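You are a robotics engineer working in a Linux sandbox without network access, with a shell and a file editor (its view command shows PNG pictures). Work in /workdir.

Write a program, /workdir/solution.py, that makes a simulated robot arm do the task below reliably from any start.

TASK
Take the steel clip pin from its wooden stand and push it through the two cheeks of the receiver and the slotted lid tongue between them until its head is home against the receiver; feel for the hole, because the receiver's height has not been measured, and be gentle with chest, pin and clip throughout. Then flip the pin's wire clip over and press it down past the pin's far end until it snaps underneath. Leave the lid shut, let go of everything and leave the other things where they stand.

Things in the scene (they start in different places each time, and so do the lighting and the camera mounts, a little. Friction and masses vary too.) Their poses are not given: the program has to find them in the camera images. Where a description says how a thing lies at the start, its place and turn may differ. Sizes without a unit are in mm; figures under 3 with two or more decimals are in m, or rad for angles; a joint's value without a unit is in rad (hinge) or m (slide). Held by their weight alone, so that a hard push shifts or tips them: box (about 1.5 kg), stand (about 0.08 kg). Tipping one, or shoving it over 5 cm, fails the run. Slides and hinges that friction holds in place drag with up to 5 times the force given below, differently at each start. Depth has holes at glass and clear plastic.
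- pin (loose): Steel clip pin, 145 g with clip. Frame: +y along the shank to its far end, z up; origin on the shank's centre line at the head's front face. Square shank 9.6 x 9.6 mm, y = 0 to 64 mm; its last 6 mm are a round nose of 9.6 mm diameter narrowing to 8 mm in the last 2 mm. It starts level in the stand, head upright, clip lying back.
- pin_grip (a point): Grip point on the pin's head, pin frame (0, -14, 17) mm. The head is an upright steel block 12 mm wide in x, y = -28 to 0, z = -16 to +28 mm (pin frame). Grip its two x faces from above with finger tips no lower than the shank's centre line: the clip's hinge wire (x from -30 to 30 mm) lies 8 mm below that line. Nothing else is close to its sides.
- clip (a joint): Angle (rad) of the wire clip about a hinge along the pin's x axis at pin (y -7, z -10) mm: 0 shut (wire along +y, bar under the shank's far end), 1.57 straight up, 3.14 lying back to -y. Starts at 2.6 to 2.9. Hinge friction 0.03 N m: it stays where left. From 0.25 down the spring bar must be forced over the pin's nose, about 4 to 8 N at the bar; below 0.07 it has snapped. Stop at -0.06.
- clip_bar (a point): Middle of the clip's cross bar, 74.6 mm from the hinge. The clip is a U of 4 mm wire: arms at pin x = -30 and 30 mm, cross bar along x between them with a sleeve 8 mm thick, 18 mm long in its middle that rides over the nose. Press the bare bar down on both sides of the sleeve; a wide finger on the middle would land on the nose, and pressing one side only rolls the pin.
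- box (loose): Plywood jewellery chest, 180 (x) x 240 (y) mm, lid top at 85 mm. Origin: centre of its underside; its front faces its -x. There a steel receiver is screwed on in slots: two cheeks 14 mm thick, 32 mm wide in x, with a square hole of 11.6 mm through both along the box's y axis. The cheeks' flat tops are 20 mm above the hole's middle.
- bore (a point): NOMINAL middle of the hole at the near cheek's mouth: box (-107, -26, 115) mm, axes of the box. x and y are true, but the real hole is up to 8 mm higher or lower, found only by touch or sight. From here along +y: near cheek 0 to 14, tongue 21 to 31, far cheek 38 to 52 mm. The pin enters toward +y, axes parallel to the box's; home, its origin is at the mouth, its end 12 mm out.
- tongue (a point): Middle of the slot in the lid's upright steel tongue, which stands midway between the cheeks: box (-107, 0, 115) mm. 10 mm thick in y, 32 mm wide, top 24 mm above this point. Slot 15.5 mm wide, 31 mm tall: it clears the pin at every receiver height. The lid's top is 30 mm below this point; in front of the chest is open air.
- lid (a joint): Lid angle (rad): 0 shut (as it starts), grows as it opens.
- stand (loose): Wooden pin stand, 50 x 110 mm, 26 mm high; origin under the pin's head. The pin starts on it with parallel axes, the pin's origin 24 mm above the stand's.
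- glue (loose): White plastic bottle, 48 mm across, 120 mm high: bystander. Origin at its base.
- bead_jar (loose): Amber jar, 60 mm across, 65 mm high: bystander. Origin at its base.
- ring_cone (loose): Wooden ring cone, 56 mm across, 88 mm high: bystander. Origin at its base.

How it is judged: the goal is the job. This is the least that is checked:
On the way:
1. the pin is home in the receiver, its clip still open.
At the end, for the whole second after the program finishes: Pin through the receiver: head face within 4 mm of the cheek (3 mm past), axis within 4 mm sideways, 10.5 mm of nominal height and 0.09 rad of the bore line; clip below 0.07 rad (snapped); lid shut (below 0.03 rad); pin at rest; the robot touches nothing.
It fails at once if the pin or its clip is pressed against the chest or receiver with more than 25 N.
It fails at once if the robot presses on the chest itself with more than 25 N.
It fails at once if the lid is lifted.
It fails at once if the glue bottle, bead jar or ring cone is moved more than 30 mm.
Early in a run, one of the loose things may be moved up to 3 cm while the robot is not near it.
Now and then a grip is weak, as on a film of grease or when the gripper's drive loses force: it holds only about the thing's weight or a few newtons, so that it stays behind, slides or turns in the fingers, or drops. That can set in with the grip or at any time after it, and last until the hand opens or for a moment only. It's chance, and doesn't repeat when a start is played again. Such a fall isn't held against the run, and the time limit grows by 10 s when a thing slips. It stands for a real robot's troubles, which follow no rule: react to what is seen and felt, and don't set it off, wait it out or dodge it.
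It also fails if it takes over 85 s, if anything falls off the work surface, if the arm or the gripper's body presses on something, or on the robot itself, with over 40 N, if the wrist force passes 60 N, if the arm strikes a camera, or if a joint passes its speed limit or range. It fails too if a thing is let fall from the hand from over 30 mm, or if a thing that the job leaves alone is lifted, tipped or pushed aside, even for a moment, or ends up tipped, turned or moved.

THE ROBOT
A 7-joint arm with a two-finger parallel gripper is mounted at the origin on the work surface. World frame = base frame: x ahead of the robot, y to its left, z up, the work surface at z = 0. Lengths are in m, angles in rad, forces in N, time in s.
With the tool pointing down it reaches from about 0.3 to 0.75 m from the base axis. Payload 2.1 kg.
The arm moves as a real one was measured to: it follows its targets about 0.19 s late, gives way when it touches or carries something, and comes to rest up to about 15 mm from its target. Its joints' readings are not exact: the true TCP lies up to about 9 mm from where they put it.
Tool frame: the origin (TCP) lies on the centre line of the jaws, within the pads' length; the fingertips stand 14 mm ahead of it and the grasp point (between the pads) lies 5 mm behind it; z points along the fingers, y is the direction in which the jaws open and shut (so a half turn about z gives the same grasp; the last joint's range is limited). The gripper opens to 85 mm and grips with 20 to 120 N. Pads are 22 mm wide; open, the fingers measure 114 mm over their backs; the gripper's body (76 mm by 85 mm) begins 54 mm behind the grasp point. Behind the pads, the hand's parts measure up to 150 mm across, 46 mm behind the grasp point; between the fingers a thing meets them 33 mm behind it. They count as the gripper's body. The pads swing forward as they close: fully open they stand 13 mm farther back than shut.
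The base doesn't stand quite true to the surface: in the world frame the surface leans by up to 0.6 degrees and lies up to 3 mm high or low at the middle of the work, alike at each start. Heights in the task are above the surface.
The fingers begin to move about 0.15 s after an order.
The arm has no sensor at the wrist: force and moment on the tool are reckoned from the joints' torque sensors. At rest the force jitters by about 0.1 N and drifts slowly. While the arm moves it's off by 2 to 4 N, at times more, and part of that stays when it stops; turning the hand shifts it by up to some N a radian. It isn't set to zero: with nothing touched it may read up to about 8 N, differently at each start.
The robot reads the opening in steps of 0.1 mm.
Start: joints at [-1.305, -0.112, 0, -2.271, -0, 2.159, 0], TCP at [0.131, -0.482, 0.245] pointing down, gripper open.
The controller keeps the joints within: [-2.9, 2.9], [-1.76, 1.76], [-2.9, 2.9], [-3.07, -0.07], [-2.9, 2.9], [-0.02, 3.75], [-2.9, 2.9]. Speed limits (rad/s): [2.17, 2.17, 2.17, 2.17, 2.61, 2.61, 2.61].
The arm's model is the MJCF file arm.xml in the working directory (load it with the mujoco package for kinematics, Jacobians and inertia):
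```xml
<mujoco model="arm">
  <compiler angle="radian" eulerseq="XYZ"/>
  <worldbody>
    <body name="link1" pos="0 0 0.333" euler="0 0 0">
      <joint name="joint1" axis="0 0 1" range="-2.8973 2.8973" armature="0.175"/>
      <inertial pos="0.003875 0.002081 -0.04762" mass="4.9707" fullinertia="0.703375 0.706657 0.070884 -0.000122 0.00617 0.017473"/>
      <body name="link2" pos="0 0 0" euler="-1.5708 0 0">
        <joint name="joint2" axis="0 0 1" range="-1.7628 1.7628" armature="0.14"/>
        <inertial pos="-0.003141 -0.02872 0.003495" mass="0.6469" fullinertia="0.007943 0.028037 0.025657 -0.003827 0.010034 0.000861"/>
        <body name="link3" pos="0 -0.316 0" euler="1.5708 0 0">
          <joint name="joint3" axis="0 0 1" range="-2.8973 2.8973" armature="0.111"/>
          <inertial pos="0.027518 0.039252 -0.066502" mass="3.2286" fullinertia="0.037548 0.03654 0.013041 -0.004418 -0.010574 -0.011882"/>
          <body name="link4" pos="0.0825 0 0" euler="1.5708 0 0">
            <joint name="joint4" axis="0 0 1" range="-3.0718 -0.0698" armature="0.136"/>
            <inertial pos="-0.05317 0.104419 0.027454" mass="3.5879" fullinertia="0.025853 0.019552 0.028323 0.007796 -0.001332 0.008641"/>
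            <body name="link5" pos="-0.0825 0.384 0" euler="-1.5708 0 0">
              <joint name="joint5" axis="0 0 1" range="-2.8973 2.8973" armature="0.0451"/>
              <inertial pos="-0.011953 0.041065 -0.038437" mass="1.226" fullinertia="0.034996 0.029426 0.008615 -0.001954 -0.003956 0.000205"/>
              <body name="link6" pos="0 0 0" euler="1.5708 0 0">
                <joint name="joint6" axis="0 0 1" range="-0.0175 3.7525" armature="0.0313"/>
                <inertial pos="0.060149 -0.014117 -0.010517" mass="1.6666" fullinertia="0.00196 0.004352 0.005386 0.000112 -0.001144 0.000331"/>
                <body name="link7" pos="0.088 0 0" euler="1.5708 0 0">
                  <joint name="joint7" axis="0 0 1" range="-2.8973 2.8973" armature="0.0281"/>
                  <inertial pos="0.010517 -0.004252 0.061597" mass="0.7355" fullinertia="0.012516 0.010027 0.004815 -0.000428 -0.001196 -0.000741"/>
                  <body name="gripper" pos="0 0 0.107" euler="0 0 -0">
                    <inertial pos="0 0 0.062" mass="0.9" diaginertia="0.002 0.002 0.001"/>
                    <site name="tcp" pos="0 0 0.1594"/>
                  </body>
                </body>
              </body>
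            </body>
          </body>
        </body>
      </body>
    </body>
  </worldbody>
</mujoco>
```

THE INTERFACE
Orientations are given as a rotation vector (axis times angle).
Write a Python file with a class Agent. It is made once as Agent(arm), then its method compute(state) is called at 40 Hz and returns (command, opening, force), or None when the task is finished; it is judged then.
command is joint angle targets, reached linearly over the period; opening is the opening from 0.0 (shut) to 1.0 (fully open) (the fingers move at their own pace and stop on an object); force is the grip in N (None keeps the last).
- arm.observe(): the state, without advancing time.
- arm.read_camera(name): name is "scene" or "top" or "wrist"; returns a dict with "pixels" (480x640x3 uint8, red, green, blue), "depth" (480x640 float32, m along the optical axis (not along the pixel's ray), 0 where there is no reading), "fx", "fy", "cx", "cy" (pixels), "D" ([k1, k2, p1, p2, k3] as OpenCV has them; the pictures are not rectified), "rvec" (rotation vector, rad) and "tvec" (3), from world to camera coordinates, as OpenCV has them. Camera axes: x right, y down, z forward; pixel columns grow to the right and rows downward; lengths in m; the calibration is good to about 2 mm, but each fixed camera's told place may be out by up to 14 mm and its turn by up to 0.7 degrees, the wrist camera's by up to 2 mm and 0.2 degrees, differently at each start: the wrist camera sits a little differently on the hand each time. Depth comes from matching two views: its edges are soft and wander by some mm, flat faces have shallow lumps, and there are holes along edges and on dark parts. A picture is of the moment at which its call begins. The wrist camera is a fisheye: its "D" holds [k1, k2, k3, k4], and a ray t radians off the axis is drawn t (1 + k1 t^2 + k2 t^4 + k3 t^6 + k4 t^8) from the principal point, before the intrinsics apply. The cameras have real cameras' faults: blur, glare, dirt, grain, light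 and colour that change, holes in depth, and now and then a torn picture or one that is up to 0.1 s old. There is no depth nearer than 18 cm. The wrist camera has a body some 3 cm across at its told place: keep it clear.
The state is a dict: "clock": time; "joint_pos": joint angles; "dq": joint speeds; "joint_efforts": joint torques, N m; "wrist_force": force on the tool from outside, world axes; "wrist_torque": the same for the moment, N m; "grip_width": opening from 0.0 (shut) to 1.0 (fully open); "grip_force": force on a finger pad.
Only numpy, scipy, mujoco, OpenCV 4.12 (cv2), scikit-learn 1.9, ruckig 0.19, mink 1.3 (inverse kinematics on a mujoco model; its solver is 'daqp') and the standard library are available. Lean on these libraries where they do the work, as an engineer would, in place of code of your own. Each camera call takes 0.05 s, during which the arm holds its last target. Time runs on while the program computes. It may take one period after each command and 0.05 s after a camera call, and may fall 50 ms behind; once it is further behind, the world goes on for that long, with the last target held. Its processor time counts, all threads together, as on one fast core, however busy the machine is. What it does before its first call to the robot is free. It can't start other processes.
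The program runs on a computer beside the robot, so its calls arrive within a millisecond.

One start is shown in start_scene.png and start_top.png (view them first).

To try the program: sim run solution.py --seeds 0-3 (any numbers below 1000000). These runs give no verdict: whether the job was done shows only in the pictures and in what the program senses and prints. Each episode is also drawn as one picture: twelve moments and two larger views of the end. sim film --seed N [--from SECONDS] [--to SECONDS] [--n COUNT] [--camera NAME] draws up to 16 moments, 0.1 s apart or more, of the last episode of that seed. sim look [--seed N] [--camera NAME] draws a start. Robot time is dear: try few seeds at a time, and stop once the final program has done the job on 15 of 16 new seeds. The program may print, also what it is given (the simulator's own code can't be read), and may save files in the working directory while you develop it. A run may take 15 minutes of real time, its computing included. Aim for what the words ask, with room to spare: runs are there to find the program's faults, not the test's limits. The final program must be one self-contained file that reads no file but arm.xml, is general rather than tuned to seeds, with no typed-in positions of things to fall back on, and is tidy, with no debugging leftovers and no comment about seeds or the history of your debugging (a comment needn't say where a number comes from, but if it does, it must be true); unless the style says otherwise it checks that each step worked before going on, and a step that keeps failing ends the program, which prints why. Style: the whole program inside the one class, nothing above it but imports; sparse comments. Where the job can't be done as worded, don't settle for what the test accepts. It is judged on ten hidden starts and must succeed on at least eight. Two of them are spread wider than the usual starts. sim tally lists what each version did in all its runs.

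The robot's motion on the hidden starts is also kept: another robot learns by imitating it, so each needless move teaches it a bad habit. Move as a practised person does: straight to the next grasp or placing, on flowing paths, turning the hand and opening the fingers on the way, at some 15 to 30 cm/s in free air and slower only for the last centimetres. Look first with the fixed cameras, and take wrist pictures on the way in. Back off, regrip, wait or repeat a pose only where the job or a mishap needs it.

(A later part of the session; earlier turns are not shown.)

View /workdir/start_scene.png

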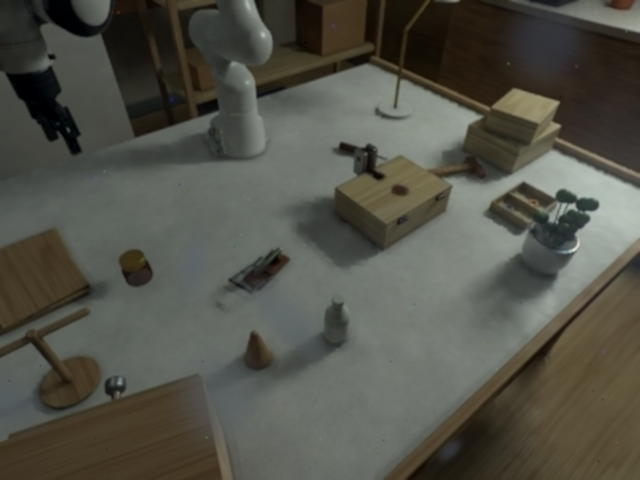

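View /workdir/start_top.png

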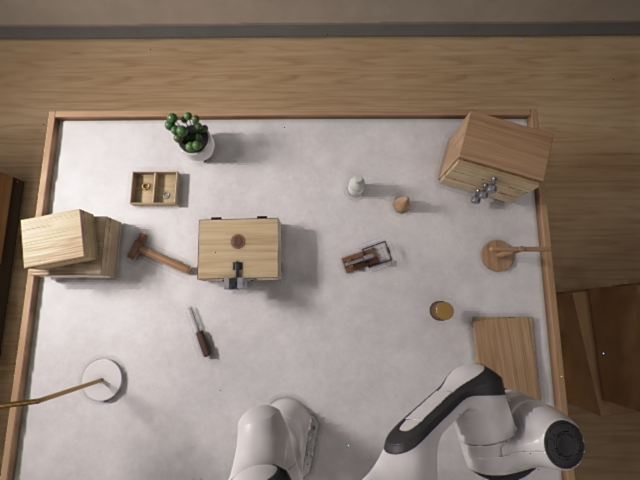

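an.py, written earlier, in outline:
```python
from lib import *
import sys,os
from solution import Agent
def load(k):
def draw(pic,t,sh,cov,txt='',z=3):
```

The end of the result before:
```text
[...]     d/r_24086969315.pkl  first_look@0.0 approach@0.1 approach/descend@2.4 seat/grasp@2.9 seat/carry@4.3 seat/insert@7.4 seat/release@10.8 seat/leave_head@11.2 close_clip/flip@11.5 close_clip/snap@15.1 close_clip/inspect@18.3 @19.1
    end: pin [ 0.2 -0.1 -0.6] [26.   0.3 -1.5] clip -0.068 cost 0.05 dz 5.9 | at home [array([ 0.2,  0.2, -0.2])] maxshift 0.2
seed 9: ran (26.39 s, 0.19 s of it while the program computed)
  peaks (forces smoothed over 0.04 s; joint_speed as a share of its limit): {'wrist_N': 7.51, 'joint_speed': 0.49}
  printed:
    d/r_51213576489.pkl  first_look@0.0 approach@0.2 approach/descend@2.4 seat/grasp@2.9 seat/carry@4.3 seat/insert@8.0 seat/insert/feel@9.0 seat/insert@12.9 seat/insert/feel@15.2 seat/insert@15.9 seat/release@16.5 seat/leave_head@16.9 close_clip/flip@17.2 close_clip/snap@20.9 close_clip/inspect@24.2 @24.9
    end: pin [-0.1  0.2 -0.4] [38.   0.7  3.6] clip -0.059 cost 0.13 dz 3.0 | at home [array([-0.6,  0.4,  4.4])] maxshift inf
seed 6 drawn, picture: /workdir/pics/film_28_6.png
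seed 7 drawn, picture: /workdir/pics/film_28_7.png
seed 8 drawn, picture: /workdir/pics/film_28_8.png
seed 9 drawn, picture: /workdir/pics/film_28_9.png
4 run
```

```bash
cd /workdir; python an.py 51213576489 0 17.5 | cut -c1-170; python -c "
from an import *
print([(round(l['st']['clock'],1),round(l['shifts'][-1]*1e3,1)) for i,l in enumerate(load('51213576489')[0]) if l['shifts'] and i%8==0 and l['held']])"
```

View /workdir/m.png

View /workdir/p.png

```text
 2  2.33 approach     pin_ [ 640.8 -315.5   24.1] [ -10.    -0.3 -701.1] j 2883.3 c 0.11 sd [ 0.3  0.3  0.5  4.8  4.8  3.9 32.3]
 3  2.52 approach/des pin_ [ 634.8 -315.5   23. ] [ -12.9    1.9 -696.2] j 2883.8 c 0.30 sd [ 0.3  0.3  0.4  4.8  4.8  4.5 26.1]
 3  2.52 approach/des pin_ [ 631.4 -319.1   22.5] [ -13.3    2.8 -681.3] j 2787.2 c 0.07 sd [ 0.3  0.3  0.5  4.7  4.7  5.9 33. ]
 4  2.73 approach/des pin_ [ 631.7 -318.6   23.8] [ -13.8    2.6 -681.8] j 2871.3 c 0.09 sd [ 0.2  0.2  0.4  4.5  4.5  4.4 18.5]
 5  2.98 seat/grasp   pin_ [ 632.  -317.5   24.3] [ -13.8    2.  -678.2] j 2863.9 c 0.10 sd [ 0.2  0.2  0.4  4.4  4.3  3.4 13.4]
 6  3.23 seat/grasp   pin_ [ 632.8 -316.4   24.4] [ -14.4    2.4 -677.2] j 2858.9 c 0.15 sd [ 0.2  0.2  0.4  4.2  4.1  3.  10.9]
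 7  3.48 seat/grasp   pin_ [ 632.9 -316.    24.2] [ -14.     2.  -676.3] j 2852.4 c 0.13 sd [0.1 0.2 0.4 3.9 3.7 2.7 9.8]
 8  4.30 seat/grasp   pin_ [ 633.6 -315.9   23.9] [ -13.9    3.  -678.3] j 2850.1 c 0.17 sd [0.1 0.2 0.4 3.7 4.6 3.1 9.2]
 9  4.53 seat/carry   held [  0.7  15.4 -17.8] [-0.9  1.1 -1. ] j 2848.6 c 0.14 sd [ 0.1  0.2  0.3  4.   3.4  2.4 13.4]
10  4.72 seat/carry   held [  0.7  15.4 -17.8] [-1.   1.2 -1.1] j 2848.6 c 0.14 sd [ 0.1  0.2  0.3  3.9  3.4  2.4 13.3]
11  4.92 seat/carry   held [  0.7  15.5 -17.9] [-2.1  0.4 -1.1] j 2850.6 c 0.17 sd [ 0.1  0.2  0.3  4.   3.4  2.5 13.4]
12  5.25 seat/carry   held [  0.6  15.3 -18.2] [ 0.1 -0.3 -1.2] j 2849.6 c 0.19 sd [ 0.1  0.2  0.3  4.2  3.6  2.8 13.5]
13  5.55 seat/carry   held [  0.7  15.3 -18.2] [-0.1 -0.4 -1.6] j 2849.7 c 0.16 sd [ 0.1  0.2  0.3  4.2  3.7  2.7 13.5]
14  5.88 seat/carry   held [  0.7  15.4 -18.1] [-0.4 -0.  -0.8] j 2849.9 c 0.14 sd [ 0.1  0.2  0.3  4.2  3.6  2.6 13.5]
15  6.17 seat/carry   held [  0.7  15.4 -18.1] [-0.5  0.1 -1.1] j 2850.2 c 0.14 sd [ 0.1  0.2  0.3  4.2  3.6  2.6 13.5]
16  6.50 seat/carry   held [  0.7  15.4 -18.1] [-0.4  0.1 -0.9] j 2850.1 c 0.14 sd [ 0.1  0.2  0.3  4.2  3.6  2.6 13.5]
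17  6.97 seat/carry   ches [445.7 145.9 115.9] [ -5.5   0.4 157.2] j 4.6 c 0.18 sd [0.2 0.6 0.6 4.5 3.5 4.4 1.1] hole z 120.5
17  6.97 seat/carry   ches [445.8 145.8 115.8] [ -5.4   0.2 157.7] j 4.9 c 0.16 sd [0.2 0.6 0.6 4.5 3.5 4.4 1.1] hole z 120.7
17  6.97 seat/carry   ches [445.7 146.  115.9] [ -5.8   0.5 156.5] j 4.2 c 0.18 sd [0.2 0.6 0.6 4.5 3.5 4.5 1.1] hole z 120.2
17  6.97 seat/carry   held [  0.7  15.3 -18.1] [ 0.1 -0.6 -0.5] j 2849.9 c 0.12 sd [ 0.1  0.2  0.3  4.2  3.6  2.9 13.5]
18  7.20 seat/carry   ches [447.6 146.9 116.1] [ -7.3  -0.8 156.4] j 3.4 c 0.05 sd [0.1 0.3 0.5 3.7 2.7 2.3 0.6] hole z 119.5
18  7.20 seat/carry   held [  0.6  15.3 -18.1] [ 0.  -0.7 -0.2] j 2850.1 c 0.14 sd [ 0.1  0.2  0.3  4.3  3.6  2.8 13.5]
19  7.42 seat/carry   ches [448.1 147.3 116.1] [ -8.3  -1.7 156.8] j 3.2 c 0.09 sd [0.1 0.2 0.4 3.  2.2 1.9 0.5] hole z 119.3
19  7.42 seat/carry   held [  0.7  15.3 -18.1] [-0.1 -0.8 -0.6] j 2850.3 c 0.18 sd [ 0.1  0.2  0.3  4.2  3.6  2.8 13.5]
20  7.65 seat/carry   ches [448.6 147.8 116.2] [ -8.2  -3.  157. ] j 3.3 c 0.08 sd [0.1 0.2 0.4 2.4 1.9 1.7 0.4] hole z 119.5
20  7.65 seat/carry   held [  0.6  15.3 -18.1] [-0.1 -1.  -0.5] j 2850.4 c 0.22 sd [ 0.1  0.2  0.3  4.2  3.6  2.8 13.5]
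21  7.88 seat/carry   ches [448.8 148.3 116.2] [ -5.5  -3.  160.3] j 3.1 c 0.15 sd [0.1 0.2 0.3 2.1 1.7 1.7 0.4] hole z 119.3
21  7.88 seat/carry   held [  0.7  15.3 -18.1] [-0.2 -0.7 -0.5] j 2850.3 c 0.20 sd [ 0.1  0.2  0.3  4.2  3.6  2.8 13.5]
22  8.28 seat/insert  ches [449.2 148.  116.4] [ -5.3  -3.8 157.4] j 3.1 c 0.13 sd [0.1 0.1 0.3 1.8 1.6 1.5 0.4] hole z 119.6
22  8.28 seat/insert  held [  0.7  15.4 -18. ] [-0.6 -1.  -0.3] j 2851.3 c 0.19 sd [ 0.1  0.2  0.4  4.2  3.6  2.7 13.5]
23  8.68 seat/insert  ches [449.3 148.1 116.5] [ -5.3  -4.2 157. ] j 3.2 c 0.11 sd [0.1 0.1 0.3 1.6 1.5 1.5 0.3] hole z 119.7
23  8.68 seat/insert  held [  0.7  15.4 -18. ] [-0.6 -1.  -0.5] j 2851.3 c 0.20 sd [ 0.1  0.2  0.4  4.2  3.6  2.8 13.5]
24  9.18 seat/insert/ held [  0.6  15.4 -18. ] [-0.8 -1.  -0.4] j 2851.7 c 0.19 sd [ 0.1  0.2  0.4  4.2  3.6  2.8 13.5]
25  9.68 seat/insert/ held [  0.6  15.3 -18. ] [-0.7 -0.8 -0.7] j 2851.5 c 0.22 sd [ 0.1  0.2  0.4  4.3  3.6  2.8 13.5]
26 10.18 seat/insert/ held [  0.6  15.4 -18. ] [-0.8 -0.9 -0.7] j 2851.7 c 0.21 sd [ 0.1  0.2  0.4  4.2  3.6  2.8 13.5]
27 10.68 seat/insert/ held [  0.6  15.4 -18. ] [-0.9 -0.9 -0.2] j 2851.7 c 0.18 sd [ 0.1  0.2  0.4  4.2  3.6  2.7 13.5]
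28 11.18 seat/insert/ held [  0.7  15.4 -18. ] [-1.  -0.9 -0.7] j 2851.8 c 0.18 sd [ 0.1  0.2  0.4  4.2  3.6  2.8 13.5]
29 11.68 seat/insert/ held [  0.6  15.4 -18. ] [-0.7 -0.9 -0.8] j 2851.6 c 0.18 sd [ 0.1  0.2  0.4  4.2  3.6  2.8 13.5]
30 12.18 seat/insert/ held [  0.7  15.3 -18. ] [-0.7 -0.9 -0.9] j 2851.6 c 0.21 sd [ 0.1  0.2  0.4  4.2  3.6  2.8 13.5]
31 12.68 seat/insert/ held [  0.7  15.4 -18. ] [-0.7 -0.9 -0.8] j 2851.6 c 0.18 sd [ 0.1  0.2  0.4  4.2  3.6  2.8 13.5]
32 13.07 seat/insert  ches [449.4 147.9 116.6] [ -4.8  -4.3 156.5] j 3.2 c 0.10 sd [0.1 0.1 0.3 1.5 1.5 1.5 0.3] hole z 119.8
32 13.07 seat/insert  held [  0.7  15.4 -18. ] [-0.8 -0.7 -1. ] j 2851.5 c 0.25 sd [ 0.1  0.2  0.4  4.2  3.6  2.8 13.6]
33 13.50 seat/insert  ches [449.7 147.9 116.8] [ -4.5  -4.4 156.2] j 3.3 c 0.03 sd [0.1 0.1 0.3 1.5 1.4 1.6 0.4] hole z 120.1
33 13.50 seat/insert  held [  0.6  15.4 -18. ] [-0.7 -0.8 -1.1] j 2851.7 c 0.18 sd [ 0.1  0.2  0.4  4.2  3.6  2.9 13.6]
34 13.90 seat/insert  ches [450.1 148.  117. ] [ -4.1  -4.5 155.8] j 3.4 c 0.06 sd [0.1 0.1 0.3 1.4 1.4 1.7 0.4] hole z 120.3
34 13.90 seat/insert  held [  0.6  15.4 -18. ] [-0.7 -0.8 -1.4] j 2851.8 c 0.15 sd [ 0.1  0.2  0.4  4.2  3.6  3.  13.6]
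35 14.30 seat/insert  ches [450.4 148.  117.1] [ -4.   -4.9 155.6] j 3.4 c 0.12 sd [0.1 0.1 0.3 1.3 1.4 1.7 0.4] hole z 120.5
35 14.30 seat/insert  held [  0.7  15.4 -18. ] [-0.7 -0.7 -1.5] j 2851.7 c 0.19 sd [ 0.1  0.2  0.4  4.2  3.6  3.  13.6]
36 14.70 seat/insert  ches [450.7 148.1 117.2] [ -3.8  -5.2 155. ] j 3.5 c 0.13 sd [0.1 0.1 0.3 1.3 1.4 1.7 0.4] hole z 120.7
36 14.70 seat/insert  held [  0.6  15.4 -18. ] [-1.  -0.5 -1.5] j 2851.9 c 0.22 sd [ 0.1  0.2  0.4  4.2  3.6  3.1 13.6]
37 15.12 seat/insert  ches [450.9 148.2 117.3] [ -3.8  -5.6 154.7] j 3.5 c 0.10 sd [0.1 0.1 0.3 1.3 1.3 1.6 0.4] hole z 120.8
37 15.12 seat/insert  held [  0.7  15.5 -18.1] [-0.8  0.3 -1.2] j 2851.0 c 0.15 sd [ 0.1  0.2  0.3  4.2  3.6  3.2 13.5]
38 15.62 seat/insert/ held [  0.7  15.3 -18.1] [-0.8  1.1 -1.1] j 2851.0 c 0.28 sd [ 0.1  0.2  0.3  4.2  3.6  3.1 13.5]
39 16.02 seat/insert  ches [451.  148.2 117.3] [ -4.   -6.  154.1] j 3.5 c 0.13 sd [0.1 0.1 0.3 1.2 1.3 1.7 0.4] hole z 120.8
39 16.02 seat/insert  held [  0.7  15.3 -18. ] [-0.7  0.4 -1.1] j 2851.2 c 0.35 sd [ 0.1  0.2  0.3  4.3  3.7  3.1 13.5]
40 16.45 seat/insert  ches [450.8 148.9 117.3] [ -4.3  -6.1 152.4] j 3.5 c 0.09 sd [0.1 0.1 0.2 1.2 1.2 1.6 0.3] hole z 120.7
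40 16.45 seat/insert  held [  0.6  15.3 -18. ] [-0.7  0.2 -0.9] j 2851.2 c 0.32 sd [ 0.1  0.2  0.3  4.2  3.7  3.1 13.5]
41 16.95 seat/leave_h ches [450.7 148.8 117.2] [ -4.5  -6.1 151.7] j 3.4 c 0.07 sd [0.1 0.1 0.2 1.1 1.1 1.5 0.3] hole z 120.6
41 16.95 seat/leave_h pin_ [450.4 148.1 119.6] [ 30.6  -5.3 149.4] j 2867.0 c 0.15 sd [ 0.2  0.2  0.4  8.   6.4  5.2 95.9]
42 17.12 seat/leave_h ches [451.  148.8 117.3] [ -4.9  -6.7 152.5] j 3.4 c 0.08 sd [0.1 0.1 0.2 1.1 1.1 1.4 0.3] hole z 120.7
42 17.12 seat/leave_h pin_ [450.7 148.  119.8] [ 29.8  -8.  150.3] j 2864.0 c 0.13 sd [ 0.2  0.2  0.4  8.3  6.4  5.  96.4]
[(4.5, 0.0), (4.8, np.float64(0.0)), (5.0, np.float64(0.0)), (5.3, np.float64(0.2)), (5.5, np.float64(0.2)), (5.8, np.float64(0.2)), (6.0, np.float64(0.1)), (6.2, np.float64(0.1)), (6.5, np.float64(0.1)), (6.7, np.float64(0.1)), (6.9, np.float64(0.1)), (7.2, np.float64(0.2)), (7.4, np.float64(0.2)), (7.7, np.float64(0.1)), (8.0, np.float64(0.2)), (8.2, np.float64(0.2)), (8.4, np.float64(0.1)), (8.6, np.float64(0.1)), (8.8, np.float64(0.1)), (9.1, np.float64(0.1)), (9.3, np.float64(0.1)), (9.5, np.float64(0.1)), (9.8, np.float64(0.2)), (9.9, np.float64(0.2)), (10.2, np.float64(0.2)), (10.4, np.float64(0.1)), (10.6, np.float64(0.1)), (10.8, np.float64(0.0)), (11.1, np.float64(0.0)), (11.3, np.float64(0.1)), (11.5, np.float64(0.1)), (11.8, np.float64(0.1)), (11.9, np.float64(0.1)), (12.2, np.float64(0.1)), (12.4, np.float64(0.1)), (12.6, np.float64(0.1)), (12.8, np.float64(0.1)), (13.1, np.float64(0.1)), (13.3, np.float64(0.1)), (13.6, np.float64(0.1)), (13.8, np.float64(0.1)), (14.0, np.float64(0.1)), (14.2, np.float64(0.1)), (14.4, np.float64(0.1)), (14.7, np.float64(0.1)), (14.9, np.float64(0.1)), (15.1, np.float64(0.1)), (15.3, np.float64(0.0)), (15.6, np.float64(0.0)), (15.8, np.float64(0.1)), (16.0, np.float64(0.1)), (16.2, inf), (16.5, inf)]
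```

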